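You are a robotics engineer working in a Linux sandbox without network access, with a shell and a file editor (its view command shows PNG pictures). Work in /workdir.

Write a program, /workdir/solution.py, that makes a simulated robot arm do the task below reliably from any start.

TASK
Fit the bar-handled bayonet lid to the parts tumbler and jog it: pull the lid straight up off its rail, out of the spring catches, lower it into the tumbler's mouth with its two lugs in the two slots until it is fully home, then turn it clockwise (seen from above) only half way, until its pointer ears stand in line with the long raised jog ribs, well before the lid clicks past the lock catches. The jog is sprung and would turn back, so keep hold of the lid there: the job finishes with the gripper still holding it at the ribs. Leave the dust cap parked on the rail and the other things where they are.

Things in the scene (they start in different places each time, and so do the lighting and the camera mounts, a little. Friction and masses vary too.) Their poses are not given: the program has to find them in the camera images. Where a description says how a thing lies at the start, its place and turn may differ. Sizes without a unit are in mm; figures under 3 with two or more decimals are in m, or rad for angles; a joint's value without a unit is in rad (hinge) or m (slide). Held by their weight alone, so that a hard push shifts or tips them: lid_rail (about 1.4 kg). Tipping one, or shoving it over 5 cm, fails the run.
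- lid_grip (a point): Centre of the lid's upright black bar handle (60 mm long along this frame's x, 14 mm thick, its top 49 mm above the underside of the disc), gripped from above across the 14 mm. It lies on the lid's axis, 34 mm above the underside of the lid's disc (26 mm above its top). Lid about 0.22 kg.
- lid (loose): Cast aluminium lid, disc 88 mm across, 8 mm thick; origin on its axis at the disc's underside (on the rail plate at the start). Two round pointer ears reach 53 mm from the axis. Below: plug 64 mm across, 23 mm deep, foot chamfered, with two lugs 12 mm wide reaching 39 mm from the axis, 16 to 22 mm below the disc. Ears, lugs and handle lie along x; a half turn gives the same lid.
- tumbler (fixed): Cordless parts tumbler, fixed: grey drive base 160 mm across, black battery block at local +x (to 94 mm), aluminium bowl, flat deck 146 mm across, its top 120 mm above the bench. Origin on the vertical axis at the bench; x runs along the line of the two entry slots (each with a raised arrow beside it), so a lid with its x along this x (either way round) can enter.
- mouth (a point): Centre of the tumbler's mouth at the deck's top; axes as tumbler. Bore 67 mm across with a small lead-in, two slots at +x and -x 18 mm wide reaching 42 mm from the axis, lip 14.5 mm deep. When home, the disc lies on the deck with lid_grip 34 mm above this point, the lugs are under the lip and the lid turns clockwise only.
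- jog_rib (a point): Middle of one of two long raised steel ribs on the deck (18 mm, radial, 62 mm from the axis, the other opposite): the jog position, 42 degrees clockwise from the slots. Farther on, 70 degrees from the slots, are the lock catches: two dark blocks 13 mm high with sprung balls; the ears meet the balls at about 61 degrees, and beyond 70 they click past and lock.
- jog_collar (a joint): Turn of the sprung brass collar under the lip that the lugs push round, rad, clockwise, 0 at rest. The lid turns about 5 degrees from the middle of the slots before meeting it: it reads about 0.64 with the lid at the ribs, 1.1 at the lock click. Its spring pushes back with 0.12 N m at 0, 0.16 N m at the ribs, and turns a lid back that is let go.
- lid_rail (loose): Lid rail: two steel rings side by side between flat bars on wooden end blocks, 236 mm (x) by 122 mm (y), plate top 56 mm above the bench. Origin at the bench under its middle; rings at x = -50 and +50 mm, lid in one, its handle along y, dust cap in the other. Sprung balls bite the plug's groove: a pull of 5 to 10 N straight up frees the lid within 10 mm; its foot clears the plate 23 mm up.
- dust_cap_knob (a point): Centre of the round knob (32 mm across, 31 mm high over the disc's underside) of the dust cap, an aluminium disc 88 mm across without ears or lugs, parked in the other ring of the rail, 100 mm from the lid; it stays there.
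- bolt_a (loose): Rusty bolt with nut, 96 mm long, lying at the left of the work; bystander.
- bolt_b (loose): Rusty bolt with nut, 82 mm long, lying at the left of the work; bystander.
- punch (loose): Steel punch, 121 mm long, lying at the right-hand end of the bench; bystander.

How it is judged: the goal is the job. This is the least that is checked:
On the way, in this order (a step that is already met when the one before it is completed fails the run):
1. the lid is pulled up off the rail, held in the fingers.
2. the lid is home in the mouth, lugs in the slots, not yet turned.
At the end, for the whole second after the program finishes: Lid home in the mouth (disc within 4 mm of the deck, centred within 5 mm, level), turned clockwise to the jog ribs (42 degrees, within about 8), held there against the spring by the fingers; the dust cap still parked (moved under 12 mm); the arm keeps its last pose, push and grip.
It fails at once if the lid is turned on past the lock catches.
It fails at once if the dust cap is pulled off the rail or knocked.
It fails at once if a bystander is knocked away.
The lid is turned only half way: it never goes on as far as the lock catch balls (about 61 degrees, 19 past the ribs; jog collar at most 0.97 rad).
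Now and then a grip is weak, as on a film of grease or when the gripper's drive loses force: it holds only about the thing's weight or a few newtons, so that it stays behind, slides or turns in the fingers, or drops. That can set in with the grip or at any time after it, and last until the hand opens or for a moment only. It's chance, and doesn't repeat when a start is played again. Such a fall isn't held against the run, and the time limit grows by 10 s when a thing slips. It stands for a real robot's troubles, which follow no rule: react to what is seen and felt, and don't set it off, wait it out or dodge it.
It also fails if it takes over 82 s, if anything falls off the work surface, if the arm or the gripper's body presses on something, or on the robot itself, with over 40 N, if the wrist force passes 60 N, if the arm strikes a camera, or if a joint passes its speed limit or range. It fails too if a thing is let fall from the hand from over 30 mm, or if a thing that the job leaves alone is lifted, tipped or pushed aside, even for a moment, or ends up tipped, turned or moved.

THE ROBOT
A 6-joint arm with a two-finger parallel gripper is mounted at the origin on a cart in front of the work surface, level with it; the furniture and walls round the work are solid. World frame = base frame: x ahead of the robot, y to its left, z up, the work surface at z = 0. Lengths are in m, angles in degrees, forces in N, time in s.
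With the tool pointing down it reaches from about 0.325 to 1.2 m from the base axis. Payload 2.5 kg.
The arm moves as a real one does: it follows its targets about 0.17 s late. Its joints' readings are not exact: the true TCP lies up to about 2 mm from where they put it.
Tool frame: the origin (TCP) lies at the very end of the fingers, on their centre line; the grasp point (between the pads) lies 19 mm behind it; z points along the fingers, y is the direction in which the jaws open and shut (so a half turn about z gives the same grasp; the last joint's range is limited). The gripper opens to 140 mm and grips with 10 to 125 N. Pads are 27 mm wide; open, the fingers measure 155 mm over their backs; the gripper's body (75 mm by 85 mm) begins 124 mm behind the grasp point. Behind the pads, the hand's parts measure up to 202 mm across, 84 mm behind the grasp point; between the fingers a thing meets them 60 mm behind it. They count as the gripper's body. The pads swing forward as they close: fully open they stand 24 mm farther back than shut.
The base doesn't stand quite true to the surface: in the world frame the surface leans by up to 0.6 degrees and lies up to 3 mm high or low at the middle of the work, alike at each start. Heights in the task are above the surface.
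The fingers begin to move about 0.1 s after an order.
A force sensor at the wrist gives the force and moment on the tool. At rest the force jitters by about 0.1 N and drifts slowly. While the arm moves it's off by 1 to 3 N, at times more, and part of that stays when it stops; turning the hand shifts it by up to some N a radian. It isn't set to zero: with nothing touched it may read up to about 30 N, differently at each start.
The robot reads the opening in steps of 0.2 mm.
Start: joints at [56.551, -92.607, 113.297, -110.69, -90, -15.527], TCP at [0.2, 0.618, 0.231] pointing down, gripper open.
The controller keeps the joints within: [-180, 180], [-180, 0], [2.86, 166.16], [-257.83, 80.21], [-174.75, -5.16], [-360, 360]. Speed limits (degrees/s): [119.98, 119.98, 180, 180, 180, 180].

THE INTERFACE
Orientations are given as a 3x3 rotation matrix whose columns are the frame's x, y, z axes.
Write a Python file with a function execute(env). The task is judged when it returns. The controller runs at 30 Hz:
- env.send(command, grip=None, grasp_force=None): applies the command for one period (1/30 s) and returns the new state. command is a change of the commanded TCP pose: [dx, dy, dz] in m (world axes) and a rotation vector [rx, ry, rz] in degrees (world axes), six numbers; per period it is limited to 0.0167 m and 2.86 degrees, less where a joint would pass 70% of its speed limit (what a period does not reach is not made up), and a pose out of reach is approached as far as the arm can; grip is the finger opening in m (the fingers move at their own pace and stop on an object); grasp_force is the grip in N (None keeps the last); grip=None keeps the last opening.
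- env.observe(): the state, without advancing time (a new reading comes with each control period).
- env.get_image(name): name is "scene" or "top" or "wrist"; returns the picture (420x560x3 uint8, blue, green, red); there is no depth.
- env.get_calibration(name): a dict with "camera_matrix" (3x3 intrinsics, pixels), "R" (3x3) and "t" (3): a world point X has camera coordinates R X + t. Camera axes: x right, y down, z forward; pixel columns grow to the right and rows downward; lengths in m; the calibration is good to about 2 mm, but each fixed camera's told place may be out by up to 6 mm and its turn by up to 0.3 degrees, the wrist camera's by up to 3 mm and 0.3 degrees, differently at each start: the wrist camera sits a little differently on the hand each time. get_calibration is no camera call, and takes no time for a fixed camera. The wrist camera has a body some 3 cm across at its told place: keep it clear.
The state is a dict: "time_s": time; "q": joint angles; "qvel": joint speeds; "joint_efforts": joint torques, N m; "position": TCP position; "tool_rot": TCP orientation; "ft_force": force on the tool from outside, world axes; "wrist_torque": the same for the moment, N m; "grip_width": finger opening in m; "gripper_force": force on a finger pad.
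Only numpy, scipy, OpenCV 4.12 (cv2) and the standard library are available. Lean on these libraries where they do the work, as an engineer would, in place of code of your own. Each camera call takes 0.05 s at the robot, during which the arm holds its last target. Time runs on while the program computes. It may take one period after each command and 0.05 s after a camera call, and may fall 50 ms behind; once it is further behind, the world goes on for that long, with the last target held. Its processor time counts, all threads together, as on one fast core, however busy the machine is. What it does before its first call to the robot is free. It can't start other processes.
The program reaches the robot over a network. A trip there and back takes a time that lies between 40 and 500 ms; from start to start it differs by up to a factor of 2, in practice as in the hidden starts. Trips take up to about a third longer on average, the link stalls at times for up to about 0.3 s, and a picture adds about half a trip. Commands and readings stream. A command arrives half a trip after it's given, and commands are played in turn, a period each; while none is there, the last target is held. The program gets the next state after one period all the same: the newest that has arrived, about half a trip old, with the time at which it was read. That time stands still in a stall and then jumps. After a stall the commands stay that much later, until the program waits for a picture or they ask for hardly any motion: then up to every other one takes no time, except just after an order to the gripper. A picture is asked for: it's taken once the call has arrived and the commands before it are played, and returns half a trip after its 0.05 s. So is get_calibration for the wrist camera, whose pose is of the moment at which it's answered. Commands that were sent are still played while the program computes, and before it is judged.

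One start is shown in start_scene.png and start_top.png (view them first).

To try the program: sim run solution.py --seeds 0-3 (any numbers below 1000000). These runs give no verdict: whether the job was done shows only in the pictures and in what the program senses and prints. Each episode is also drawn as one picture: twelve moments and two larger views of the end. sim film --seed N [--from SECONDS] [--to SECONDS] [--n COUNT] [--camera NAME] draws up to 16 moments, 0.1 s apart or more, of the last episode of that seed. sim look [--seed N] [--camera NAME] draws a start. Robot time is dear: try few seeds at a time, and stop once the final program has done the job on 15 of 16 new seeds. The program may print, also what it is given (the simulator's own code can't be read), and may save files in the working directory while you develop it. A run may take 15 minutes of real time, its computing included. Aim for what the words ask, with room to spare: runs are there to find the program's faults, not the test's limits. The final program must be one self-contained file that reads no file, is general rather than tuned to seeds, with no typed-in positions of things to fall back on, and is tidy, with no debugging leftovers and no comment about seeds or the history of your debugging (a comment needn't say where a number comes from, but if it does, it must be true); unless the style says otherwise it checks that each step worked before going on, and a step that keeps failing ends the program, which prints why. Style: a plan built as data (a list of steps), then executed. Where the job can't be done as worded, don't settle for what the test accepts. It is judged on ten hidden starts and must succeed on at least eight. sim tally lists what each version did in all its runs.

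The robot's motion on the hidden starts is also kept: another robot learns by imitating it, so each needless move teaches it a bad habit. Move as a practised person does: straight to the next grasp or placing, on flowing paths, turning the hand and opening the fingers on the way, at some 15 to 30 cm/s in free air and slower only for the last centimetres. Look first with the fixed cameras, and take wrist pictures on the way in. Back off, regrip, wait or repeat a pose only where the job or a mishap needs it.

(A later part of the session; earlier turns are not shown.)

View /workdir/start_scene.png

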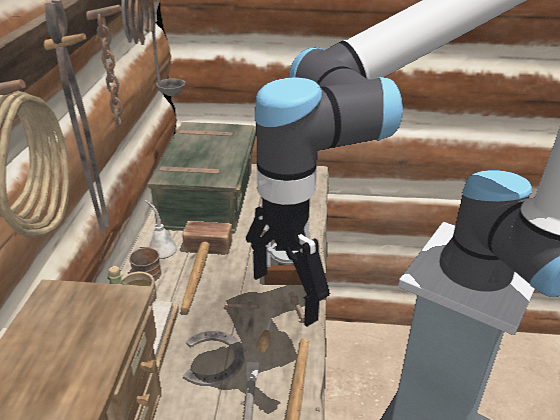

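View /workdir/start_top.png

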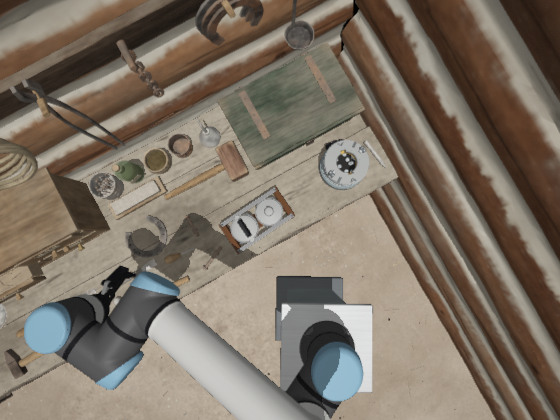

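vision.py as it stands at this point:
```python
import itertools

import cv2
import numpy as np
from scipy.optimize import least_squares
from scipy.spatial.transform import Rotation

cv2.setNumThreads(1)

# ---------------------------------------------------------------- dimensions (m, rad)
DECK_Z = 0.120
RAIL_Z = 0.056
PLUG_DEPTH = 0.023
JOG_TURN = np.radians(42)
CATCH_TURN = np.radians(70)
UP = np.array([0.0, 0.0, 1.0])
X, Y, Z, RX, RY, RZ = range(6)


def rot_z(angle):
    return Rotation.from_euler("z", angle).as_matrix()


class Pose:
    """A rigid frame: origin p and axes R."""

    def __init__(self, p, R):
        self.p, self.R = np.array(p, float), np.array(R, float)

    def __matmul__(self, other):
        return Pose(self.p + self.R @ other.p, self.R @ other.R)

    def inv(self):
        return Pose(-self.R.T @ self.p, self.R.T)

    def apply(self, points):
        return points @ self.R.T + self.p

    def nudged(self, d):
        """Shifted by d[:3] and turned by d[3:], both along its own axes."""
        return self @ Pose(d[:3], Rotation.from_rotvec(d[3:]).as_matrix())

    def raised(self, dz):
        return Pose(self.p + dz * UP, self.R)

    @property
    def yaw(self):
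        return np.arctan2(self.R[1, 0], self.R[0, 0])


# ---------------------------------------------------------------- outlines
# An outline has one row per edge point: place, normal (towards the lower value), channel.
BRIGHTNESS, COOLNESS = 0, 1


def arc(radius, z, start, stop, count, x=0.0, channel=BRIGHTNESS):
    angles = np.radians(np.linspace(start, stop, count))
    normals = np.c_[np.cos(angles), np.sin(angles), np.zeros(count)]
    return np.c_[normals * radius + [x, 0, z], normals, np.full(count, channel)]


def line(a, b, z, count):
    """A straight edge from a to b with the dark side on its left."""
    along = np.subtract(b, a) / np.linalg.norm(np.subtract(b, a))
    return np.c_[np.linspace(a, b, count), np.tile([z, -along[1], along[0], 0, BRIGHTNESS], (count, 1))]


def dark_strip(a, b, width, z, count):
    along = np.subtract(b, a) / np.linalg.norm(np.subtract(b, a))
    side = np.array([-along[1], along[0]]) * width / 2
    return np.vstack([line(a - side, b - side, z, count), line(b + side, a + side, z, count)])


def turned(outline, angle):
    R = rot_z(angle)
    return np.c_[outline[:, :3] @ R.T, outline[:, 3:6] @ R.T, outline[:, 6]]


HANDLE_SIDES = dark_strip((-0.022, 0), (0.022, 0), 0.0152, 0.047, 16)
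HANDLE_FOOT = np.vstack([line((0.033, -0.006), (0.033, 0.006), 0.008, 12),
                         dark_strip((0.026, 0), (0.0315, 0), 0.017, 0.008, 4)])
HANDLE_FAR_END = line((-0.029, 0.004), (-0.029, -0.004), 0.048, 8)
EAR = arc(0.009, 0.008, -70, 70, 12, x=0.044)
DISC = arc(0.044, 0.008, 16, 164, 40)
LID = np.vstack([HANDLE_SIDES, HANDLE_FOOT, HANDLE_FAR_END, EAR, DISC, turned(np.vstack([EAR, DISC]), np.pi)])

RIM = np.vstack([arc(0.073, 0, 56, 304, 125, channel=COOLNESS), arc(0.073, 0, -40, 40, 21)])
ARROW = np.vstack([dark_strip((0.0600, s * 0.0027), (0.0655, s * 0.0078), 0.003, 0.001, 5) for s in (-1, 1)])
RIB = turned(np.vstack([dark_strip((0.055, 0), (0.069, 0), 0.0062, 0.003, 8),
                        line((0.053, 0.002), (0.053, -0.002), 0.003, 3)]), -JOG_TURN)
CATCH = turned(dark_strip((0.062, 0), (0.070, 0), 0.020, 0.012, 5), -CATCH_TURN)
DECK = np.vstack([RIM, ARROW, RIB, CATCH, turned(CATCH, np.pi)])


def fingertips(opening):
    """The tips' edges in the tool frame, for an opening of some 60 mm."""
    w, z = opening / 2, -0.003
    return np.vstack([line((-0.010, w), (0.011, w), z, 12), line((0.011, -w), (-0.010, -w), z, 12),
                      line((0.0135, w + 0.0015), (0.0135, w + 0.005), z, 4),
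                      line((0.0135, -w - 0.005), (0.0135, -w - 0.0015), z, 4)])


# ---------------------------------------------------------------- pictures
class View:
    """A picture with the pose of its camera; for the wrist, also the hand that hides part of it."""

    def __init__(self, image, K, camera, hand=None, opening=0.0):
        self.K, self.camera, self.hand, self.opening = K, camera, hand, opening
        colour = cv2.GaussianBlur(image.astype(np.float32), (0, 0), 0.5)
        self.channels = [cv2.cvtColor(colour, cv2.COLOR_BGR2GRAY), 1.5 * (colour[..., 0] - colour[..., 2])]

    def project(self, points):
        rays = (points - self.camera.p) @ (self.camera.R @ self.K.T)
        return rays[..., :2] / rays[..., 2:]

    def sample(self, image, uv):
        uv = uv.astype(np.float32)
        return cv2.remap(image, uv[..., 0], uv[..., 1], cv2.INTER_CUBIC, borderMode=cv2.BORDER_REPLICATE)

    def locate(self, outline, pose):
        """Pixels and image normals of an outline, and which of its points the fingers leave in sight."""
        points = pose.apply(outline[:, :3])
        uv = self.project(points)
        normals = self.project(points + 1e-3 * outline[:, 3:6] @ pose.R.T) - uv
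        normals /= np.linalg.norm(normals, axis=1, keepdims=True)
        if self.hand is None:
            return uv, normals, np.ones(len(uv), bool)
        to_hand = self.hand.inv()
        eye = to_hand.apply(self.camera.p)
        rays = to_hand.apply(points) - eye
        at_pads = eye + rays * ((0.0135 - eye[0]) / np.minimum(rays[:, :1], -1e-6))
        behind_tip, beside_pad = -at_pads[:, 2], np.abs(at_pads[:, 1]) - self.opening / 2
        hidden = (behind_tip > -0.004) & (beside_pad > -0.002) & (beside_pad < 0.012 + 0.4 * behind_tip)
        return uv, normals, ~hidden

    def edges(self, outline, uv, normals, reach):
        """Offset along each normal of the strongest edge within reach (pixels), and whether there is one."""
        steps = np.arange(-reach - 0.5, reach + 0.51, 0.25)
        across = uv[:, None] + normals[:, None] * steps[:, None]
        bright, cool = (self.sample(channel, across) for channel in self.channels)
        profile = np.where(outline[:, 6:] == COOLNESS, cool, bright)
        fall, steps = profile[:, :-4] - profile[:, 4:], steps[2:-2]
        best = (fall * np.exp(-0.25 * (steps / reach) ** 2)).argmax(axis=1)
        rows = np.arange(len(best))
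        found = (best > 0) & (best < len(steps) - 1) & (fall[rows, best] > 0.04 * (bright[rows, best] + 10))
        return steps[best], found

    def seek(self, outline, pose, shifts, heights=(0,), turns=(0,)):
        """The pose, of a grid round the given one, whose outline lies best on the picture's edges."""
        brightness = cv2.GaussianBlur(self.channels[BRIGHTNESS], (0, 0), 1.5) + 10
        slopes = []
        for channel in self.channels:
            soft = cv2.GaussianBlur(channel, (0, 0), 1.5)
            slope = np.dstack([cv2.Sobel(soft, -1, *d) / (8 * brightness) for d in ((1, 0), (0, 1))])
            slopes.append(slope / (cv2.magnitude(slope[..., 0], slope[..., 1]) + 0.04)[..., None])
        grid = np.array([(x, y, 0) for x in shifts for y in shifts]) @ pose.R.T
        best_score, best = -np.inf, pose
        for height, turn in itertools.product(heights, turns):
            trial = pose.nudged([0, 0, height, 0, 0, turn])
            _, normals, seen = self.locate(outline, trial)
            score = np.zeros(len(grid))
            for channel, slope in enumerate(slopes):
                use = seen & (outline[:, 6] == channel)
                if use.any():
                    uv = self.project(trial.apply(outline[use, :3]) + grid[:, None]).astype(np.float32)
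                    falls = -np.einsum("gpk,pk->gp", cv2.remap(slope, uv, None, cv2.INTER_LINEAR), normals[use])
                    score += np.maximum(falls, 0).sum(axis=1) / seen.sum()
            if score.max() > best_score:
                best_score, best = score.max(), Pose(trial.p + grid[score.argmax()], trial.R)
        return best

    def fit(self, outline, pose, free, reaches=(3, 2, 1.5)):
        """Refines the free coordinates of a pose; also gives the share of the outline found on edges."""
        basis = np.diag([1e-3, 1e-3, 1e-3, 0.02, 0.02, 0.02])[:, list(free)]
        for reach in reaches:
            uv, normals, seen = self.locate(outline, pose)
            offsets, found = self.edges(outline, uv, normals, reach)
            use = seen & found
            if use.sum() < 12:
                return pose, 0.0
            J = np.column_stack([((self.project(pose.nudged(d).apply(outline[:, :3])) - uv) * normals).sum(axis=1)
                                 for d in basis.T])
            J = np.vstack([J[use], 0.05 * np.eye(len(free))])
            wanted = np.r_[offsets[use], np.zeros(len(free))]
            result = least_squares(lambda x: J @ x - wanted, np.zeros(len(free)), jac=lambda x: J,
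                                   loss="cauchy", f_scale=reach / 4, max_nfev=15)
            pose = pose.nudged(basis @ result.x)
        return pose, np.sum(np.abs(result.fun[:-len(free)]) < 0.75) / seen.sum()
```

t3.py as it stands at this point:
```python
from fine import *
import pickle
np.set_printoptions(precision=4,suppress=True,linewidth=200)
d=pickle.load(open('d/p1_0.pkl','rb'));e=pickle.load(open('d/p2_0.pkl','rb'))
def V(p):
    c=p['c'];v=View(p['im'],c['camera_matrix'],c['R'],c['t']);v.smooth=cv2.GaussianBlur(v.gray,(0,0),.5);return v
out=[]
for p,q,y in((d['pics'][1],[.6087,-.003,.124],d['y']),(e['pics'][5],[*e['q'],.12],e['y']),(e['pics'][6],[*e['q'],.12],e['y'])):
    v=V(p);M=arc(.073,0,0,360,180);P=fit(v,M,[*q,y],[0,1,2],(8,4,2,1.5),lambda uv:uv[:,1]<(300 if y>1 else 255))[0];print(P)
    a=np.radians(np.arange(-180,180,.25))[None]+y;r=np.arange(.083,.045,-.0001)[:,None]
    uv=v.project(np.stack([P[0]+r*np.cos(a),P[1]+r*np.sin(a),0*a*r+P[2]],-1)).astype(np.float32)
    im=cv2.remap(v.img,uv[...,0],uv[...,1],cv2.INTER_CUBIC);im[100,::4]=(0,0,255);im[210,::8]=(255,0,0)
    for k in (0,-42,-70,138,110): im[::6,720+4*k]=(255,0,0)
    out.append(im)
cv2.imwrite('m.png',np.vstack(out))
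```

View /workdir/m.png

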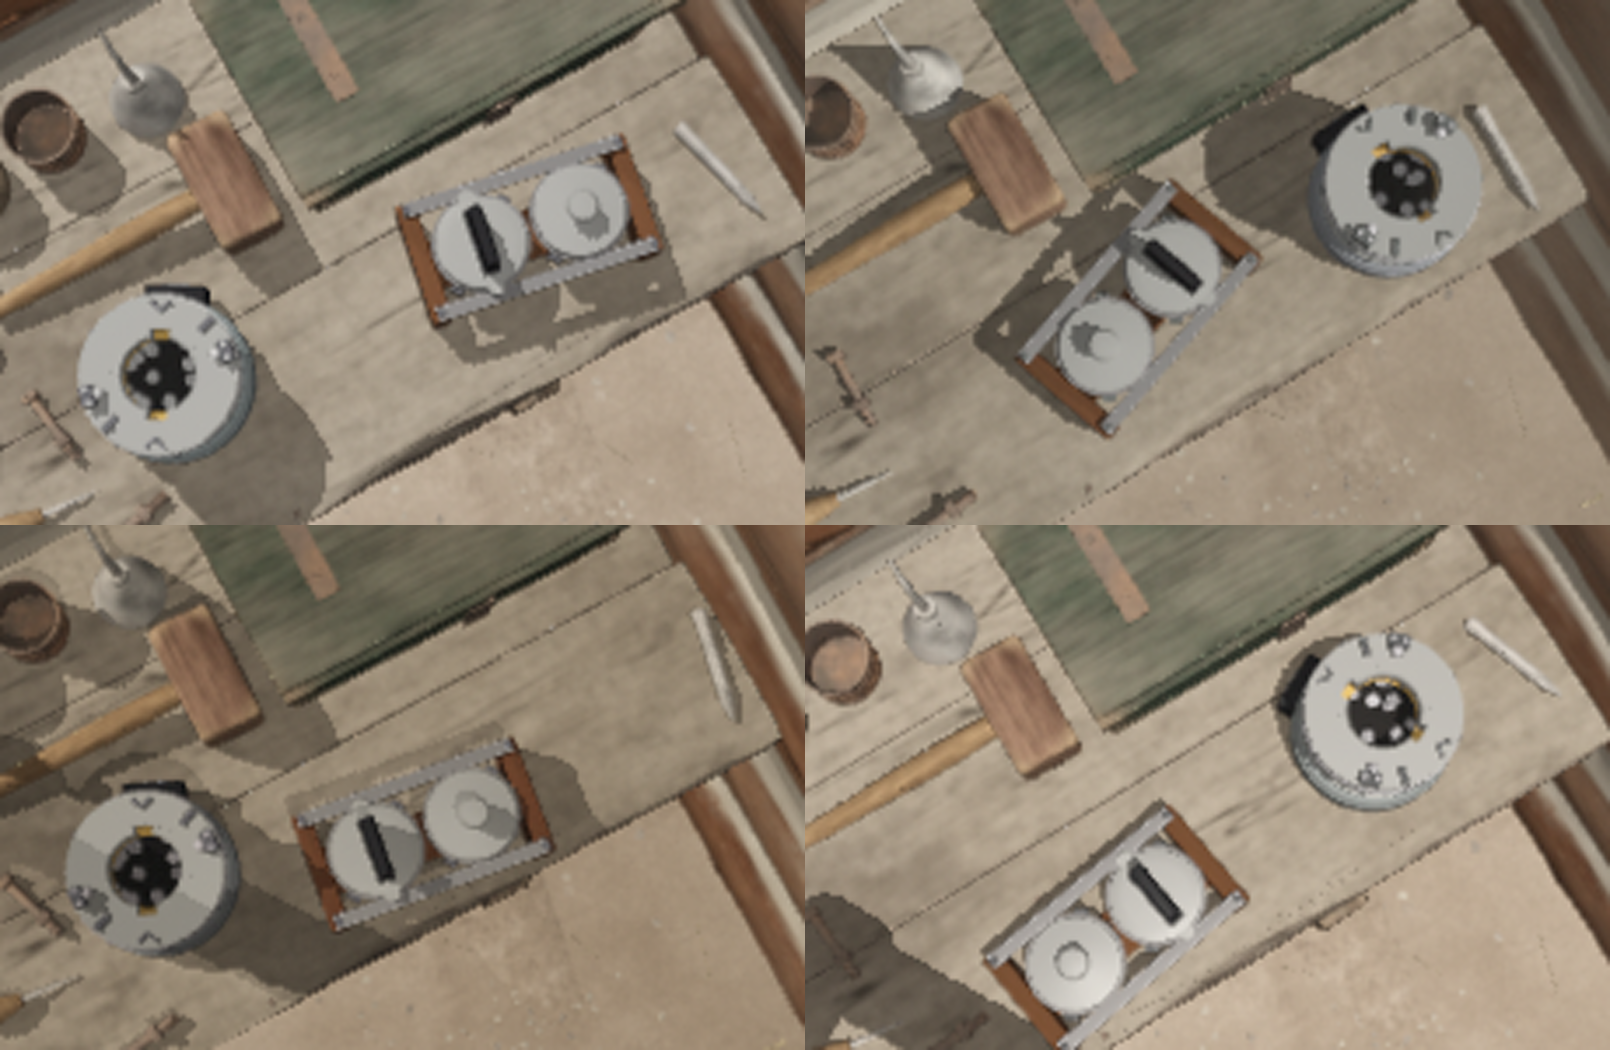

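```bash
cd /workdir; cat > solution.py <<'E'
"""Fits the bayonet lid to the parts tumbler and holds it at the jog ribs.

The top camera gives rough places. The wrist camera, trued against the fingertips, then measures the
lid before the grasp, and the lid and the deck together before the fitting. The job is the list PLAN;
each step checks its own outcome, and a mishap sends the job through the steps listed in REMEDIES.
"""
import itertools
from collections import Counter, namedtuple

import cv2
import numpy as np
from scipy.optimize import least_squares
from scipy.spatial.transform import Rotation, Slerp

cv2.setNumThreads(1)

# Lengths are in m, angles in rad, forces in N.
DECK_Z = 0.120
RAIL_Z = 0.056
PLUG_DEPTH = 0.023
HANDLE_TOP = 0.049
HANDLE_THICKNESS = 0.014
JOG_TURN = np.radians(42)
CATCH_TURN = np.radians(70)

PERIOD = 1 / 30
OPENING = 0.060
GRASP_HEIGHT = 0.019    # fingertips over the underside of the disc when gripping...
SIGHT_HEIGHT = 0.080    # ...and when looking at the lid
CARRY_Z = DECK_Z + 0.085
FIRM_GRIP = 60
LIGHT_GRIP = 15         # lets the handle slide in the pads if the plug meets the deck

UP = np.array([0.0, 0.0, 1.0])
X, Y, Z, RX, RY, RZ = range(6)


# ---------------------------------------------------------------- frames
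def rot_z(angle):
    return Rotation.from_euler("z", angle).as_matrix()


def wrap_half(angle):
    """The smallest angle that equals this one but for half turns."""
    return (angle + np.pi / 2) % np.pi - np.pi / 2


def ease(u):
    u = np.clip(u, 0, 1)
    return u * u * (3 - 2 * u)


class Pose:
    """A rigid frame: origin p and axes R."""

    def __init__(self, p, R):
        self.p, self.R = np.array(p, float), np.array(R, float)

    def __matmul__(self, other):
        return Pose(self.apply(other.p), self.R @ other.R)

    def inv(self):
        return Pose(-self.R.T @ self.p, self.R.T)

    def apply(self, points):
        return points @ self.R.T + self.p

    def nudged(self, d):
        """Shifted by d[:3] and turned by d[3:], both along its own axes."""
        return self @ Pose(d[:3], Rotation.from_rotvec(d[3:]).as_matrix())

    def at_height(self, z):
        return Pose([*self.p[:2], z], self.R)

    def facing(self, yaw):
        """This frame or its half turn, whichever heads nearer to yaw."""
        return self if np.cos(self.yaw - yaw) >= 0 else Pose(self.p, self.R @ rot_z(np.pi))

    def level(self):
        return Pose(self.p, rot_z(self.yaw))

    @property
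    def yaw(self):
        return np.arctan2(self.R[1, 0], self.R[0, 0])

    @property
    def tilt(self):
        return np.arccos(min(abs(self.R[2, 2]), 1.0))


def hand_over(frame, height):
    """The hand pointing down a frame's axis, with its jaws across the frame's x."""
    return frame @ Pose(height * UP, np.diag([1.0, -1.0, -1.0]))


# ---------------------------------------------------------------- outlines
# An outline has one row per edge point: place, normal (towards the lower value), image channel.
BRIGHTNESS, COOLNESS = 0, 1


def arc(radius, z, start_deg, stop_deg, count, x=0.0, channel=BRIGHTNESS):
    angles = np.radians(np.linspace(start_deg, stop_deg, count))
    normals = np.c_[np.cos(angles), np.sin(angles), np.zeros(count)]
    return np.c_[normals * radius + [x, 0, z], normals, np.full(count, channel)]


def line(a, b, z, count):
    """A straight edge from a to b with the dark side on its left."""
    along = np.subtract(b, a) / np.linalg.norm(np.subtract(b, a))
    return np.c_[np.linspace(a, b, count), np.tile([z, -along[1], along[0], 0, BRIGHTNESS], (count, 1))]


def dark_strip(a, b, width, z, count):
    along = np.subtract(b, a) / np.linalg.norm(np.subtract(b, a))
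    side = np.array([-along[1], along[0]]) * width / 2
    return np.vstack([line(a - side, b - side, z, count), line(b + side, a + side, z, count)])


def turned(outline, angle):
    R = rot_z(angle)
    return np.c_[outline[:, :3] @ R.T, outline[:, 3:6] @ R.T, outline[:, 6]]


def lid_outline(eye):
    """The lid as seen from a point of its own frame: the handle's outline is at its foot or its top."""
    halves = []
    for angle in (0, np.pi):
        x, y, _ = rot_z(angle) @ eye
        side = (line((0.028, 0.0087), (-0.028, 0.0087), 0.008, 16) if y > 0.003 else
                line((0.022, 0.0076), (-0.022, 0.0076), 0.047, 16))
        end = (np.vstack([line((0.033, -0.006), (0.033, 0.006), 0.008, 12),
                          dark_strip((0.026, 0), (0.0315, 0), 0.0174, 0.008, 4)]) if x > 0.010 else
               line((0.029, -0.004), (0.029, 0.004), 0.048, 8))
        ear, disc = arc(0.009, 0.008, -70, 70, 12, x=0.044), arc(0.044, 0.008, 16, 164, 40)
        halves.append(turned(np.vstack([side, end, ear, disc]), angle))
    return np.vstack(halves)


def fingertip_outline(opening):
    """The ends of the half open fingers, in the tool frame."""
    w, z = opening / 2, -0.003
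    return np.vstack([line((-0.010, w), (0.011, w), z, 12), line((0.011, -w), (-0.010, -w), z, 12),
                      line((0.0135, w + 0.0015), (0.0135, w + 0.005), z, 4),
                      line((0.0135, -w - 0.005), (0.0135, -w - 0.0015), z, 4)])


# The deck as seen past the held lid from its +x side. Against the wood its rim is found by colour,
# which shadows leave alone; against the tumbler's own base, by brightness.
DECK_RIM = np.vstack([arc(0.073, 0, 56, 150, 48, channel=COOLNESS), arc(0.073, 0, 210, 304, 48, channel=COOLNESS),
                      arc(0.073, 0, -40, 40, 21)])
DECK_MARKS = np.vstack(
    [dark_strip((0.0595, s * 0.0027), (0.0650, s * 0.0078), 0.0038, 0.001, 5) for s in (-1, 1)]
    + [turned(dark_strip((0.055, 0), (0.069, 0), 0.0070, 0.003, 8), -JOG_TURN)]
    + [turned(dark_strip((0.062, 0), (0.070, 0), 0.0215, 0.012, 5), a - CATCH_TURN) for a in (0, np.pi)])
DECK = np.vstack([DECK_RIM, DECK_MARKS])


# ---------------------------------------------------------------- templates, seen from above
CELL = 0.003


def template(shade, half, yaw=0.0):
    size, fine = 2 * round(half / CELL) + 1, 4
    ticks = (np.arange(size * fine) - (size * fine - 1) / 2) * CELL / fine
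    x, y = np.meshgrid(ticks, ticks)
    picture = shade(np.cos(yaw) * x + np.sin(yaw) * y, np.cos(yaw) * y - np.sin(yaw) * x)
    return yaw, cv2.resize(picture.astype(np.float32), (size, size), interpolation=cv2.INTER_AREA)


def lid_shade(x, y):
    return np.select([(abs(x) < 0.030) & (abs(y) < 0.007), np.hypot(x, y) < 0.044], [0.1, 1.0], 0.65)


def deck_shade(x, y):
    return np.select([np.hypot(x, y) < 0.0335, np.hypot(x, y) < 0.073], [0.25, 1.0], 0.65)


LID_TEMPLATES = [template(lid_shade, 0.042, yaw) for yaw in np.radians(np.arange(0, 180, 7.5))]
DECK_TEMPLATES = [template(deck_shade, 0.075)]


# ---------------------------------------------------------------- pictures
class View:
    """A picture with the pose of its camera; for the wrist, also the hand that hides part of it."""

    def __init__(self, image, K, camera, hand=None, opening=0.0):
        self.K, self.camera, self.hand, self.opening = K, camera, hand, opening
        colour = cv2.GaussianBlur(image.astype(np.float32), (0, 0), 0.5)
        self.channels = [cv2.cvtColor(colour, cv2.COLOR_BGR2GRAY), 1.5 * (colour[..., 0] - colour[..., 2])]
        brightness = cv2.GaussianBlur(self.channels[BRIGHTNESS], (0, 0), 1.5) + 10
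        self.slopes = []
        for channel in self.channels:
            soft = cv2.GaussianBlur(channel, (0, 0), 1.5)
            du, dv = (cv2.Sobel(soft, -1, *axis) / (8 * brightness) for axis in ((1, 0), (0, 1)))
            scale = cv2.magnitude(du, dv) + 0.04
            self.slopes.append(cv2.merge([du / scale, dv / scale]))

    def project(self, points):
        rays = (points - self.camera.p) @ (self.camera.R @ self.K.T)
        return rays[..., :2] / rays[..., 2:]

    def sample(self, channel, uv):
        return cv2.remap(self.channels[channel], uv.astype(np.float32), None, cv2.INTER_CUBIC,
                         borderMode=cv2.BORDER_REPLICATE)

    def aim(self, z):
        """Where the optical axis meets a level plane."""
        axis = self.camera.R[:, 2]
        return self.camera.p + axis * (z - self.camera.p[2]) / axis[2]

    def match(self, templates, centre, half):
        """The best fitting template in the level plane round centre: its pose and correlation."""
        cells = round(half / CELL)
        ticks = np.arange(-cells, cells + 1) * CELL
        x, y = np.meshgrid(ticks, ticks)
        plan = self.sample(BRIGHTNESS, self.project(np.dstack([x, y, 0 * x]) + centre))
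        best_score, best = -np.inf, None
        for yaw, picture in templates:
            _, score, _, corner = cv2.minMaxLoc(cv2.matchTemplate(plan, picture, cv2.TM_CCOEFF_NORMED))
            if score > best_score:
                shift = ticks[np.array(corner) + len(picture) // 2]
                best_score, best = score, Pose(centre + [*shift, 0], rot_z(yaw))
        return best, best_score

    def locate(self, outline, pose):
        """Pixels and image normals of an outline, and which of its points the fingers leave in sight."""
        points = pose.apply(outline[:, :3])
        uv = self.project(points)
        normals = self.project(points + 1e-3 * outline[:, 3:6] @ pose.R.T) - uv
        normals /= np.linalg.norm(normals, axis=1, keepdims=True)
        if self.hand is None:
            return uv, normals, np.ones(len(uv), bool)
        to_hand = self.hand.inv()
        eye = to_hand.apply(self.camera.p)
        rays = to_hand.apply(points) - eye
        at_pads = eye + rays * ((0.0135 - eye[0]) / np.minimum(rays[:, :1], -1e-6))
        behind_tip, beside_pad = -at_pads[:, 2], np.abs(at_pads[:, 1]) - self.opening / 2
        hidden = (behind_tip > -0.004) & (beside_pad > -0.002) & (beside_pad < 0.012 + 0.4 * behind_tip)
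        return uv, normals, ~hidden

    def edges(self, outline, uv, normals, reach):
        """Offset along each normal of the strongest edge within reach (pixels), and whether there is one."""
        steps = np.arange(-reach - 0.5, reach + 0.51, 0.25)
        across = uv[:, None] + normals[:, None] * steps[:, None]
        bright = self.sample(BRIGHTNESS, across)
        profile = np.where(outline[:, 6:] == COOLNESS, self.sample(COOLNESS, across), bright)
        fall, steps = profile[:, :-4] - profile[:, 4:], steps[2:-2]
        best = (fall * np.exp(-0.25 * (steps / reach) ** 2)).argmax(axis=1)
        rows = np.arange(len(best))
        found = (best > 0) & (best < len(steps) - 1) & (fall[rows, best] > 0.04 * (bright[rows, best] + 10))
        return steps[best], found

    def support(self, outline, pose, tolerance=1.0):
        """The share of an outline's visible points that lie on an edge."""
        uv, normals, seen = self.locate(outline, pose)
        offsets, found = self.edges(outline, uv, normals, tolerance + 0.5)
        return np.sum(seen & found & (np.abs(offsets) <= tolerance)) / max(seen.sum(), len(seen) / 3)

    def seek(self, outline, trials, span):
        """The pose, of the trials each shifted over a grid, whose outline lies best on the picture's edges."""
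        ticks = np.arange(-span, span + 0.001, 0.002)
        grid = np.array([(x, y, 0) for x in ticks for y in ticks])
        best_score, best = -np.inf, None
        for trial in trials:
            _, normals, seen = self.locate(outline, trial)
            score = np.zeros(len(grid))
            for channel, slope in enumerate(self.slopes):
                use = seen & (outline[:, 6] == channel)
                if use.any():
                    uv = self.project(trial.apply(outline[use, :3]) + grid[:, None]).astype(np.float32)
                    falls = -np.einsum("gpk,pk->gp", cv2.remap(slope, uv, None, cv2.INTER_LINEAR), normals[use])
                    score += np.maximum(falls, 0).sum(axis=1) / seen.sum()
            if score.max() > best_score:
                best_score, best = score.max(), Pose(trial.p + grid[score.argmax()], trial.R)
        return best

    def fit(self, outline, pose, free, reaches=(3, 2, 1.5)):
        """Moves the free coordinates of a pose until its outline lies on the nearest edges."""
        basis = np.diag([1e-3, 1e-3, 1e-3, 0.02, 0.02, 0.02])[:, list(free)]
        for reach in reaches:
            uv, normals, seen = self.locate(outline, pose)
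            offsets, found = self.edges(outline, uv, normals, reach)
            J = np.column_stack([((self.project(pose.nudged(d).apply(outline[:, :3])) - uv) * normals).sum(axis=1)
                                 for d in basis.T])
            J = np.vstack([J[seen & found], 0.05 * np.eye(len(free))])
            wanted = np.r_[offsets[seen & found], np.zeros(len(free))]
            result = least_squares(lambda x: J @ x - wanted, np.zeros(len(free)), jac=lambda x: J,
                                   loss="cauchy", f_scale=reach / 4, max_nfev=15)
            pose = pose.nudged(basis @ result.x)
        return pose

    def lid_outline(self, lid):
        return lid_outline(lid.inv().apply(self.camera.p))


def variants(pose, heights=(0,), rolls=(0,), pitches=(0,), turns=(0,)):
    """The pose raised (m) and turned (degrees) in all the given ways."""
    return [pose.nudged([0, 0, z, *np.radians(angles)])
            for z, *angles in itertools.product(heights, rolls, pitches, turns)]


def rough_lid(view, z, centre, half):
    """The lid near centre, supposing it stands level with its disc at height z."""
    middle = z + 0.7 * HANDLE_TOP
    lid, score = view.match(LID_TEMPLATES, np.array([*centre[:2], middle]), half)
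    return lid.at_height(z), score


def rough_deck(view):
    """The deck, turned so that its brass slots and its dark marks both agree with the picture."""
    deck, score = view.match(DECK_TEMPLATES, view.aim(DECK_Z), 0.6)
    angles = np.radians(np.arange(0, 360, 2))
    rays = np.c_[np.cos(angles), np.sin(angles), 0 * angles]
    agreement = 0
    for channel, radii, marks in ((COOLNESS, (0.036, 0.042), [(0, 10)]),
                                  (BRIGHTNESS, (0.053, 0.067), [(0, 4), (-JOG_TURN, 3), (-CATCH_TURN, 6)])):
        ring = deck.p + rays[:, None] * np.linspace(*radii, 6)[:, None]
        profile = view.sample(channel, view.project(ring)).mean(axis=1)
        expected = -sum(np.exp(-0.5 * (wrap_half(angles - at) / np.radians(width)) ** 2) for at, width in marks)
        agreement += np.corrcoef(profile, [np.roll(expected, k) for k in range(len(angles) // 2)])[0, 1:]
    return Pose(deck.p, rot_z(angles[agreement.argmax()])), score


def measure_lid(view, guess, anyhow):
    """The standing lid near a guess, with its support. If it may lie anyhow, tilts are tried as well."""
    level = variants(guess.level(), heights=(-0.006, 0, 0.006), turns=(-4, 0, 4))
    lid = view.seek(view.lid_outline(guess), level, 0.008)
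    fits = [view.fit(view.lid_outline(lid), lid, (X, Y, Z, RZ))]
    if anyhow:
        for start in [guess] + variants(guess.level(), rolls=(-20, 0, 20), pitches=(-20, 0, 20)):
            near = variants(start, heights=(-0.012, 0, 0.012), rolls=(-5, 5), pitches=(-5, 5))
            lid = view.seek(view.lid_outline(start), near, 0.014)
            fits.append(view.fit(view.lid_outline(lid), lid, range(6), reaches=(4, 3, 2, 1.5)))
    supports = np.array([view.support(view.lid_outline(lid), lid, 0.75) for lid in fits])
    best = supports.argmax() if supports.max() > supports[0] + 0.08 else 0
    return fits[best], supports[best]


def measure_held_lid(view, held):
    """The lid between the pads, which may have slid or swung since it was last measured, with its support."""
    expected = view.hand @ held
    outline = view.lid_outline(expected)
    fits = [view.fit(outline, expected, (X, Y, Z), reaches=(2, 1.5))]
    for drop in np.arange(-0.008, 0.033, 0.008):
        lid = view.seek(outline, variants(expected, heights=(-drop - 0.002, -drop + 0.002), pitches=(-5, 0, 5)), 0.006)
        fits.append(view.fit(outline, lid, (X, Y, Z, RY)))
    supports = np.array([view.support(outline, lid, 0.75) for lid in fits])
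    best = supports.argmax() if supports.max() > supports[0] + 0.10 else 0
    return fits[best], supports[best]


def measure_deck(view, guess):
    """The deck near a guess, with the support of its rim or of its marks, whichever is less."""
    deck = view.seek(DECK, variants(guess, turns=(-6, -3, 0, 3, 6)), 0.022)
    deck = view.fit(DECK, deck, (X, Y, Z, RZ))
    if view.support(DECK_MARKS, deck) < 0.4:
        deck = view.seek(DECK, variants(deck, turns=range(-90, 90, 2)), 0.002)
        deck = view.fit(DECK, deck, (X, Y, Z, RZ))
    return deck, min(view.support(DECK_RIM, deck), view.support(DECK_MARKS, deck))


# ---------------------------------------------------------------- the arm
class Mishap(Exception):
    """A step went wrong; kind names the remedy."""

    def __init__(self, kind, why):
        super().__init__(why)
        self.kind = kind


def rounded(points, radius):
    """A polyline with its corners rounded off, as closely spaced points."""
    path = [points[0]]
    u = np.linspace(0, 1, 24)[:, None]
    for corner, after in zip(points[1:-1], points[2:]):
        ends = [corner + (p - corner) * min(1, radius / (np.linalg.norm(p - corner) + 1e-9))
                for p in (path[-1], after)]
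        path.extend((1 - u) ** 2 * ends[0] + 2 * u * (1 - u) * corner + u ** 2 * ends[1])
    return np.array(path + [points[-1]])


class Arm:
    """Streams poses to the robot, and keeps the commanded pose and the newest reading."""

    def __init__(self, env):
        self.env = env
        self.state = env.observe()
        self.target = self.hand
        self.opening, self.grip_force = self.width, FIRM_GRIP

    @property
    def hand(self):
        return Pose(self.state["position"], self.state["tool_rot"])

    @property
    def width(self):
        return self.state["grip_width"]

    @property
    def force(self):
        return np.array(self.state["ft_force"])

    def step(self, pose):
        turn = Rotation.from_matrix(pose.R @ self.target.R.T).as_rotvec(degrees=True)
        self.state = self.env.send(np.r_[pose.p - self.target.p, turn], grip=self.opening, grasp_force=self.grip_force)
        self.target = pose

    def hold(self, seconds, until=lambda: False):
        """Stays put for a while, or until a condition is met; tells whether it was."""
        for _ in range(round(seconds / PERIOD)):
            if until():
                return True
            self.step(self.target)
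        return until()

    def glide(self, goal, via=(), speed=0.28, turn_speed=1.0, radius=0.08, turning=(0, 1), watch=lambda: None):
        """One flowing move, the hand turning over the given part of it. Brakes if watch raises a mishap."""
        path = rounded([self.target.p, *via, goal.p], radius)
        along = np.r_[0, np.cumsum(np.linalg.norm(np.diff(path, axis=0), axis=1))]
        ends = Rotation.from_matrix([self.target.R, goal.R])
        angle = (ends[1] * ends[0].inv()).magnitude()
        cruise = max(along[-1] / speed, angle / turn_speed / (turning[1] - turning[0]), 0.2)
        ramp = min(cruise, 0.55)
        times = np.arange(PERIOD / 2, cruise + ramp, PERIOD)
        progress = np.r_[0, np.cumsum(ease(times / ramp) * ease((cruise + ramp - times) / ramp))]
        progress /= progress[-1]
        slerp = Slerp([0, 1], ends)

        def pose_at(tick):
            u = np.interp(tick, np.arange(len(progress)), progress)
            turn = u if turning == (0, 1) else ease((u - turning[0]) / (turning[1] - turning[0]))
            return Pose([np.interp(u * along[-1], along, axis) for axis in path.T], slerp(turn).as_matrix())

        for tick in range(1, len(progress)):
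            self.step(pose_at(tick))
            try:
                watch()
            except Mishap:
                for extra in np.cumsum(np.linspace(0.85, 0.1, 6)):
                    self.step(pose_at(tick + extra))
                raise


# ---------------------------------------------------------------- the job
class Job:
    """What is known of the scene, and the steps that act on it."""

    def __init__(self, env):
        self.env = env
        self.arm = Arm(env)
        self.K = self.mount = None      # the wrist camera's matrix, and its pose in the hand
        self.mount_trued = False
        self.lid = self.deck = None     # where the lid last stood; the mouth
        self.held = None                # the lid's pose in the hand
        self.disturbed = False          # whether the lid has left its seat on the rail
        self.lost_at = None
        self.free_force = None          # the wrist's reading with nothing touched

    # -------- senses
    def camera(self, name):
        told = self.env.get_calibration(name)
        return np.array(told["camera_matrix"]), Pose(told["t"], told["R"]).inv()

    def wrist_view(self):
        """A picture, taken once the arm has caught up with its target."""
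        self.arm.hold(0.27)
        image = self.env.get_image("wrist")
        self.arm.state = self.env.observe()
        return View(image, self.K, self.arm.hand @ self.mount, self.arm.hand, self.arm.width)

    def true_mount(self, view):
        """Shifts the camera's told place so that the fingertips appear where they are."""
        outline = fingertip_outline(view.opening)
        hand, view.hand = view.hand, None
        tips = view.fit(outline, hand, (X, Y), reaches=(7, 3, 1.5))
        shift = hand.inv().apply(tips.p)
        if view.support(outline, tips) > 0.4 and np.linalg.norm(shift) < 0.007:
            self.mount, self.mount_trued = Pose(self.mount.p - shift, self.mount.R), True
        view.hand, view.camera = hand, hand @ self.mount

    def watch_lid(self):
        if self.arm.width < HANDLE_THICKNESS / 2:
            self.lost_at = self.arm.hand
            stayed = np.linalg.norm(self.lost_at.p[:2] - self.lid.p[:2]) < 0.02
            raise Mishap("left behind" if stayed else "dropped", "the lid slipped out of the fingers")

    def grip_is_sound(self):
        square = abs(self.arm.width - HANDLE_THICKNESS) < 0.003
        return square and self.arm.state["gripper_force"] > 0.6 * self.arm.grip_force

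    def in_mouth(self, lid):
        offset = lid.p - self.deck.p
        return np.linalg.norm(offset[:2]) < 0.005 and offset[2] < 0.012 and lid.tilt < np.radians(5)

    # -------- steps
    def survey(self):
        """Finds the lid and the tumbler from above."""
        self.K, wrist = self.camera("wrist")
        self.mount = self.arm.hand.inv() @ wrist
        view = View(self.env.get_image("top"), *self.camera("top"))
        lid, lid_score = rough_lid(view, RAIL_Z, view.aim(RAIL_Z), 0.6)
        deck, deck_score = rough_deck(view)
        if min(lid_score, deck_score) < 0.5:
            raise Mishap("no overview", "the top camera doesn't show both the lid and the tumbler")
        self.lid = lid.facing(self.arm.hand.yaw)
        self.deck = deck.facing(self.lid.yaw)

    def sight_lid(self):
        """Comes in over the lid, narrowing the fingers on the way, and measures it."""
        arm = self.arm
        arm.opening, arm.grip_force = OPENING, FIRM_GRIP
        goal = hand_over(self.lid.level(), SIGHT_HEIGHT)
        far = np.linalg.norm(goal.p[:2] - arm.target.p[:2]) > 0.04
        height = max(arm.target.p[2] - 0.03, goal.p[2]) if far else max(arm.target.p[2], goal.p[2])
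        arm.glide(goal, via=[goal.at_height(height).p], radius=0.10)
        view = self.wrist_view()
        if not self.mount_trued:
            self.true_mount(view)
        guess, _ = rough_lid(view, self.lid.p[2], self.lid.p, 0.07)
        guess = guess.facing(self.lid.yaw)
        lid, support = measure_lid(view, guess, self.disturbed)
        if support < 0.45:
            raise Mishap("lid unseen", "the wrist camera doesn't show the lid where it should be")
        if lid.tilt > np.radians(35):
            raise Mishap("hopeless", "the lid lies too far tipped to be gripped from above")
        self.lid = lid

    def grasp(self):
        """Straddles the handle and grips it."""
        arm = self.arm
        goal = hand_over(self.lid, GRASP_HEIGHT)
        rest = arm.force

        def watch_contact():
            if np.linalg.norm(arm.force - rest) > 15:
                raise Mishap("bad grip", "the hand met something on its way to the handle")

        arm.glide(goal, via=[hand_over(self.lid, HANDLE_TOP + 0.008).p], speed=0.13, radius=0.02,
                  turning=(0, 0.7), watch=watch_contact)
        arm.hold(0.1)
        arm.opening = 0.0
        if not arm.hold(1.6, until=self.grip_is_sound):
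            raise Mishap("bad grip", "the fingers didn't close firmly on the handle")
        self.held = hand_over(Pose(np.zeros(3), np.eye(3)), GRASP_HEIGHT).inv()
        self.free_force = rest

    def carry(self):
        """Pulls the lid straight up, and takes it over the tumbler in one sweep."""
        if self.in_mouth(self.lid):
            return
        arm = self.arm
        goal = hand_over(self.deck, 0).at_height(CARRY_Z)
        rise = arm.target.at_height(max(CARRY_Z, arm.target.p[2] + 0.04))
        self.disturbed = True
        via = [hand_over(self.lid, GRASP_HEIGHT + PLUG_DEPTH).p, rise.p] if self.lid.tilt > 0.05 else [rise.p]
        arm.glide(goal, via=via, speed=0.25, radius=min(0.08, 0.6 * (rise.p[2] - arm.target.p[2])),
                  turning=(0.25, 1), watch=self.watch_lid)

    def sight_mouth(self):
        """Measures the deck and the held lid in one picture, so that the camera's errors cancel."""
        if self.in_mouth(self.arm.target @ self.held):
            return
        view = self.wrist_view()
        self.watch_lid()
        lid, lid_support = measure_held_lid(view, self.held)
        deck, deck_support = measure_deck(view, self.deck)
        if min(lid_support, deck_support) < 0.3:
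            raise Mishap("mouth unseen", "the wrist camera doesn't show the deck and the held lid clearly")
        self.deck, self.held, self.free_force = deck, view.hand.inv() @ lid, self.arm.force
        if abs(wrap_half(deck.yaw - lid.yaw)) > np.radians(15):
            raise Mishap("mouth unseen", "the slots lie too far round to be measured well from here")

    def lower(self):
        """Lines the lid up, feeds it into the mouth and feels for the deck.

        The readings come late, so the command is kept on a short lead wherever the lid may meet something.
        """
        arm = self.arm
        start = arm.target @ self.held
        inside = self.in_mouth(start)
        home = start.at_height(self.deck.p[2]) if inside else self.deck
        slerp = Slerp([0, 1], Rotation.from_matrix([start.R, home.R]))
        top = height = start.p[2] - home.p[2]
        speed = 0.0
        for _ in range(round(12 / PERIOD)):
            self.watch_lid()
            reached = (arm.hand @ self.held).p[2] - home.p[2]
            push = arm.force[2] - self.free_force[2]
            if push > 7:
                break
            if reached < -0.005:
                raise Mishap("bad grip", "the lid gave way in the fingers instead of seating")
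            if reached > PLUG_DEPTH - 0.003:
                floor = PLUG_DEPTH - 0.007
            else:
                floor = min(reached, 0.0008) - 0.0013
            if height < PLUG_DEPTH + 0.020:
                arm.grip_force = LIGHT_GRIP
            allowed = 0.025 + 4 * max(height - PLUG_DEPTH - 0.004, 0)
            speed = max(min(speed + 0.3 * PERIOD, allowed, (height - floor) / 0.15), 0)
            height -= speed * PERIOD
            blend = 1.0 if inside else ease((top - height) / max(top - PLUG_DEPTH - 0.006, 0.004))
            lid = Pose(start.p + blend * (home.p - start.p), slerp(blend).as_matrix())
            arm.step(lid.at_height(home.p[2] + height) @ self.held.inv())
        if push <= 7 or reached > 0.005:
            raise Mishap("jammed", f"the lid stopped {1000 * reached:.0f} mm short of home")
        self.lid = home.at_height(home.p[2] + reached)

    def jog(self):
        """Eases the push and turns the lid clockwise to the ribs."""
        arm = self.arm
        arm.grip_force = FIRM_GRIP
        seated = self.lid @ self.held.inv()
        arm.glide(seated, speed=0.05)
        turn = wrap_half(self.deck.yaw - JOG_TURN - self.lid.yaw)
        arm.glide(Pose(self.lid.p, rot_z(turn) @ self.lid.R) @ self.held.inv(), turn_speed=0.7)

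    def verify(self):
        """Checks by sight and by feel that the lid is home, at the ribs, and firmly held."""
        view = self.wrist_view()
        if not self.grip_is_sound():
            raise Mishap("bad grip", "the grip gave way to the jog's spring")
        expected = view.hand @ self.held
        outline = view.lid_outline(expected)
        lid = view.fit(outline, expected, (X, Y, Z, RZ))
        turn = wrap_half(self.deck.yaw - lid.yaw)
        if view.support(outline, lid) < 0.25 or not self.in_mouth(lid) or abs(turn - JOG_TURN) > np.radians(5):
            raise Mishap("bad grip", "the lid isn't seen home at the ribs")
        print(f"Holding the lid at the jog ribs, {np.degrees(turn):.1f} degrees from the slots.")

    # -------- remedies
    def let_go(self):
        """Opens the hand on a lid that is standing on something."""
        arm = self.arm
        arm.opening, self.disturbed = OPENING, True
        arm.hold(1.2, until=lambda: arm.width > OPENING / 2)

    def lift_clear(self):
        """Takes the held lid back over the mouth, a little higher, for a fresh look."""
        arm = self.arm
        arm.grip_force = FIRM_GRIP
        goal = hand_over(self.deck, 0).at_height(max(CARRY_Z, arm.target.p[2] + 0.012))
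        arm.glide(goal, via=[arm.target.at_height(goal.p[2]).p], speed=0.12, radius=0.02, turning=(0.6, 1),
                  watch=self.watch_lid)

    def search(self):
        """Looks down on where the lid was lost, from higher each time, and finds where it came to rest."""
        arm = self.arm
        arm.opening, self.disturbed = OPENING, True
        spot = self.lid.p if self.lost_at is None else self.lost_at.p
        goal = hand_over(Pose(spot, rot_z(arm.target.yaw)), 0).at_height(max(CARRY_Z + 0.02, arm.target.p[2] + 0.03))
        arm.glide(goal, via=[arm.target.at_height(goal.p[2]).p], radius=0.04)
        view = self.wrist_view()
        finds = []
        for z in (PLUG_DEPTH, RAIL_Z, RAIL_Z + PLUG_DEPTH, DECK_Z, DECK_Z + PLUG_DEPTH):
            guess, score = rough_lid(view, z, spot, 0.25)
            finds.append((score, guess.facing(goal.yaw)))
        finds = [measure_lid(view, guess, True) for _, guess in sorted(finds, key=lambda find: -find[0])[:2]]
        lid, support = max(finds, key=lambda find: find[1])
        if support < 0.4:
            raise Mishap("lid unseen", "the lid isn't to be seen standing handle up")
        self.lid = lid


Step = namedtuple("Step", "name action")
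Remedy = namedtuple("Remedy", "steps resume")

PLAN = [
    Step("survey", Job.survey),
    Step("sight the lid", Job.sight_lid),
    Step("grasp", Job.grasp),
    Step("pull and carry", Job.carry),
    Step("sight the mouth", Job.sight_mouth),
    Step("lower home", Job.lower),
    Step("jog", Job.jog),
    Step("verify", Job.verify),
]

REMEDIES = {
    "no overview": Remedy([], "survey"),
    "lid unseen": Remedy([Step("search", Job.search)], "sight the lid"),
    "dropped": Remedy([Step("search", Job.search)], "sight the lid"),
    "left behind": Remedy([], "sight the lid"),
    "bad grip": Remedy([Step("let go", Job.let_go)], "sight the lid"),
    "mouth unseen": Remedy([Step("lift clear", Job.lift_clear)], "sight the mouth"),
    "jammed": Remedy([Step("lift clear", Job.lift_clear)], "sight the mouth"),
}
MAX_FAILURES = 3


def execute(env):
    job = Job(env)
    names = [step.name for step in PLAN]
    pending, failures = list(PLAN), Counter()
    while pending:
        step = pending.pop(0)
        try:
            step.action(job)
        except Mishap as mishap:
            failures[step.name] += 1
            print(f"Step '{step.name}' failed: {mishap}.")
            if mishap.kind not in REMEDIES or failures[step.name] >= MAX_FAILURES:
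                print(f"Giving up at '{step.name}': {mishap}.")
                return
            remedy = REMEDIES[mishap.kind]
            pending = remedy.steps + PLAN[names.index(remedy.resume):]
E
cat > harness.py <<'E'

# ======== development harness
import pickle as _pk, os as _os, traceback as _tb
FAULT=None
class _Rec:
    def __init__(s,env): s.e=env;s.log=[];s.pics=[];s.step='';s.job=None;s.n=0
    def observe(s): return s.e.observe()
    def get_calibration(s,n): return s.e.get_calibration(n)
    def get_image(s,n):
        im=s.e.get_image(n);s.pics.append(dict(step=s.step,im=im,s=s.e.observe(),mount=(s.job.mount.p,s.job.mount.R),K=s.job.K,cal=s.e.get_calibration('top')));return im
    def send(s,c,grip=None,grasp_force=None):
        s.n+=1
        if FAULT: grip,grasp_force=FAULT(s,grip,grasp_force)
        st=s.e.send(c,grip=grip,grasp_force=grasp_force);s.log.append((s.step,s.job.arm.target.p+c[:3],grasp_force,st));return st
_ex=execute
def _fmt(P): return None if P is None else f"{(P.p*1e3).round(1)} yaw {np.degrees(P.yaw):.1f} tilt {np.degrees(P.tilt):.1f}"
def _spy(name):
    f=globals()[name]
    def g(*a):
        r=f(*a);print('     ',name,_fmt(r[0]),round(float(r[1]),2));_R.pics[-1].setdefault('fits',[]).append((name,r[0].p,r[0].R,[(x.p,x.R) if isinstance(x,Pose) else x for x in a[1:]]));return r
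    globals()[name]=g
for _n in('rough_lid','rough_deck','measure_lid','measure_held_lid','measure_deck'):_spy(_n)
def _wrap(st):
    def a(job):
        _R.step=st.name;_R.job=job;_R.n=0
        try: st.action(job)
        finally:
            s=job.arm.state;x=''
            if st.name=='lower home':x=f'contact at {(job.lid.p[2]-job.deck.p[2])*1e3:.2f}'
            if st.name=='sight the lid':x=f'mount {(job.mount.p*1e3).round(1)} {job.mount_trued}'
            if st.name=='sight the mouth':x=f'held {(job.held.p*1e3).round(1)}'
            print(f"  {s['time_s']:.1f} {st.name} w={s['grip_width']*1e3:.1f} g={s['gripper_force']:.0f} F={(s['ft_force']-(job.free_force if job.free_force is not None else 0)).round(1)} Tz={s['wrist_torque'][2]:.2f} {x}")
    return Step(st.name,a)
PLAN[:]=[_wrap(s) for s in PLAN]
for _r in REMEDIES.values(): _r.steps[:]=[_wrap(s) for s in _r.steps]
def execute(env):
    global _R
    _R=_Rec(env)
    try:_ex(_R)
    finally:
        k=0
        while True:
            try: f=open(f'/workdir/d/r_{k}.pkl','xb');break
            except FileExistsError:k+=1
        _pk.dump(dict(log=_R.log,pics=_R.pics),f);f.close();print('saved',k)
E
cat > t5.py <<'E'
from solution import *
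import pickle,time
np.set_printoptions(precision=4,suppress=True,linewidth=200)
c=pickle.load(open('d/p0_0.pkl','rb'))['top'][1]
for s in range(24):
    t=time.process_time();v=View(cv2.imread(f'tops/{s}.png'),c['camera_matrix'],Pose(c['t'],c['R']).inv())
    l,a=rough_lid(v,RAIL_Z,v.aim(RAIL_Z),.6);d,b=rough_deck(v);print(s,l.p,np.degrees(l.yaw).round(),round(a,2),d.p,np.degrees(d.yaw).round(),round(b,2),round(time.process_time()-t,2))
e=pickle.load(open('d/p2_0.pkl','rb'))
def V(p,f=e['f'][:3]):
    c=p['c'];s=p['d'];H=Pose(s['position'],s['tool_rot']);C=Pose(-c['R'].T@c['t']-H.R@f,c['R'].T)
    return View(p['im'],c['camera_matrix'],C,H,s['grip_width'])
def sh(r,t): print(r[0].p,np.degrees([r[0].yaw,r[0].tilt]),r[1],time.process_time()-t)
v=V(e['pics'][1]);g=rough_lid(v,RAIL_Z,np.r_[e['p'],0],.07)[0]
for a in(False,True):t=time.process_time();sh(measure_lid(v,g,a),t)
for i in(5,6):
  v=V(e['pics'][i]);t=time.process_time();sh(measure_deck(v,Pose([*e['q'],.12],rot_z(e['y']))),t)
  t=time.process_time();sh(measure_deck(v,Pose([*e['q'],.12],rot_z(e['y']+.5))),t)
  for h in(.017,.005,-.012):
    t=time.process_time();sh(measure_held_lid(v,hand_over(Pose([0,0,0],np.eye(3)),h).inv()),t)
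E
python3 t5.py
```

```text
0 [0.555 0.05  0.056] 38.0 0.78 [0.4475 0.3715 0.12  ] 178.0 0.84 0.57
1 [0.447 0.38  0.056] 30.0 0.82 [0.6425 0.0235 0.12  ] 64.0 0.83 0.39
2 [0.549 0.122 0.056] 15.0 0.72 [0.4415 0.3295 0.12  ] 6.0 0.83 0.27
3 [0.477 0.227 0.056] 22.0 0.86 [ 0.6515 -0.0245  0.12  ] 38.0 0.84 0.28
4 [0.504 0.131 0.056] 22.0 0.86 [0.4205 0.2965 0.12  ] 4.0 0.85 0.27
5 [0.522 0.164 0.056] 15.0 0.85 [ 0.6245 -0.0005  0.12  ] 18.0 0.8 0.26
6 [0.576 0.146 0.056] 22.0 0.83 [0.4535 0.3505 0.12  ] 22.0 0.84 0.29
7 [0.528 0.212 0.056] 45.0 0.85 [ 0.6605 -0.0095  0.12  ] 14.0 0.81 0.27
8 [0.618 0.023 0.056] 30.0 0.78 [0.4625 0.2815 0.12  ] 54.0 0.83 0.28
9 [0.408 0.338 0.056] 45.0 0.83 [ 0.6455 -0.0095  0.12  ] 50.0 0.84 0.28
10 [0.534 0.179 0.056] 45.0 0.84 [0.4325 0.3445 0.12  ] 10.0 0.84 0.28
11 [0.57  0.101 0.056] 22.0 0.79 [0.4415 0.3985 0.12  ] 178.0 0.83 0.27
12 [0.483 0.278 0.056] 15.0 0.88 [0.6065 0.0325 0.12  ] 8.0 0.82 0.29
13 [0.507 0.287 0.056] 15.0 0.87 [0.6275 0.0415 0.12  ] 16.0 0.83 0.28
14 [0.447 0.224 0.056] 38.0 0.84 [0.6125 0.0115 0.12  ] 58.0 0.77 0.28
15 [0.591 0.056 0.056] 30.0 0.77 [0.4265 0.3535 0.12  ] 0.0 0.84 0.27
16 [0.495 0.194 0.056] 45.0 0.86 [ 0.6635 -0.0515  0.12  ] 22.0 0.8 0.27
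17 [ 0.66  -0.028  0.056] 38.0 0.73 [0.4415 0.3685 0.12  ] 24.0 0.84 0.27
18 [0.429 0.371 0.056] 38.0 0.81 [0.5915 0.0355 0.12  ] 2.0 0.8 0.28
19 [0.432 0.368 0.056] 38.0 0.84 [0.6095 0.0235 0.12  ] 2.0 0.83 0.28
20 [0.543 0.209 0.056] 53.0 0.8 [ 0.6185 -0.0065  0.12  ] 36.0 0.8 0.27
21 [0.549 0.029 0.056] 15.0 0.77 [0.4475 0.3355 0.12  ] 2.0 0.81 0.26
22 [0.426 0.314 0.056] 45.0 0.83 [0.6095 0.0235 0.12  ] 42.0 0.8 0.28
23 [0.489 0.2   0.056] 22.0 0.8 [0.4655 0.4135 0.12  ] 4.0 0.81 0.28
[0.5302 0.1049 0.0535] [16.3302  0.    ] 0.9746835443037974 0.03715779400000052
[0.5302 0.1049 0.0535] [16.3302  0.    ] 0.9746835443037974 0.7899921710000015
[0.4277 0.3186 0.1202] [3.1403 0.    ] 0.8674698795180723 0.05828394300000106
[0.4277 0.3187 0.1202] [3.1507 0.    ] 0.8674698795180723 0.11846367900000132
[0.4291 0.3189 0.1929] [3.9988 0.0224] 0.8279569892473119 0.1351874689999999
[0.4292 0.3189 0.1944] [3.9988 0.0224] 0.8172043010752689 0.1285793799999997
[0.4277 0.319  0.199 ] [ 3.9967 20.6501] 0.8431372549019608 0.14374039900000035
[0.428  0.3181 0.1199] [3.1691 0.    ] 0.85 0.058814929000000404
[0.428  0.3181 0.1199] [3.1476 0.    ] 0.85 0.12474855800000029
[0.4291 0.3189 0.1728] [3.9988 0.0232] 0.7849462365591398 0.14989000000000097
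[0.4296 0.3189 0.1707] [3.9991 3.3099] 0.8617021276595744 0.13884538399999968
[0.4287 0.3189 0.1759] [3.9985 3.7427] 0.8085106382978723 0.1497769170000005
```

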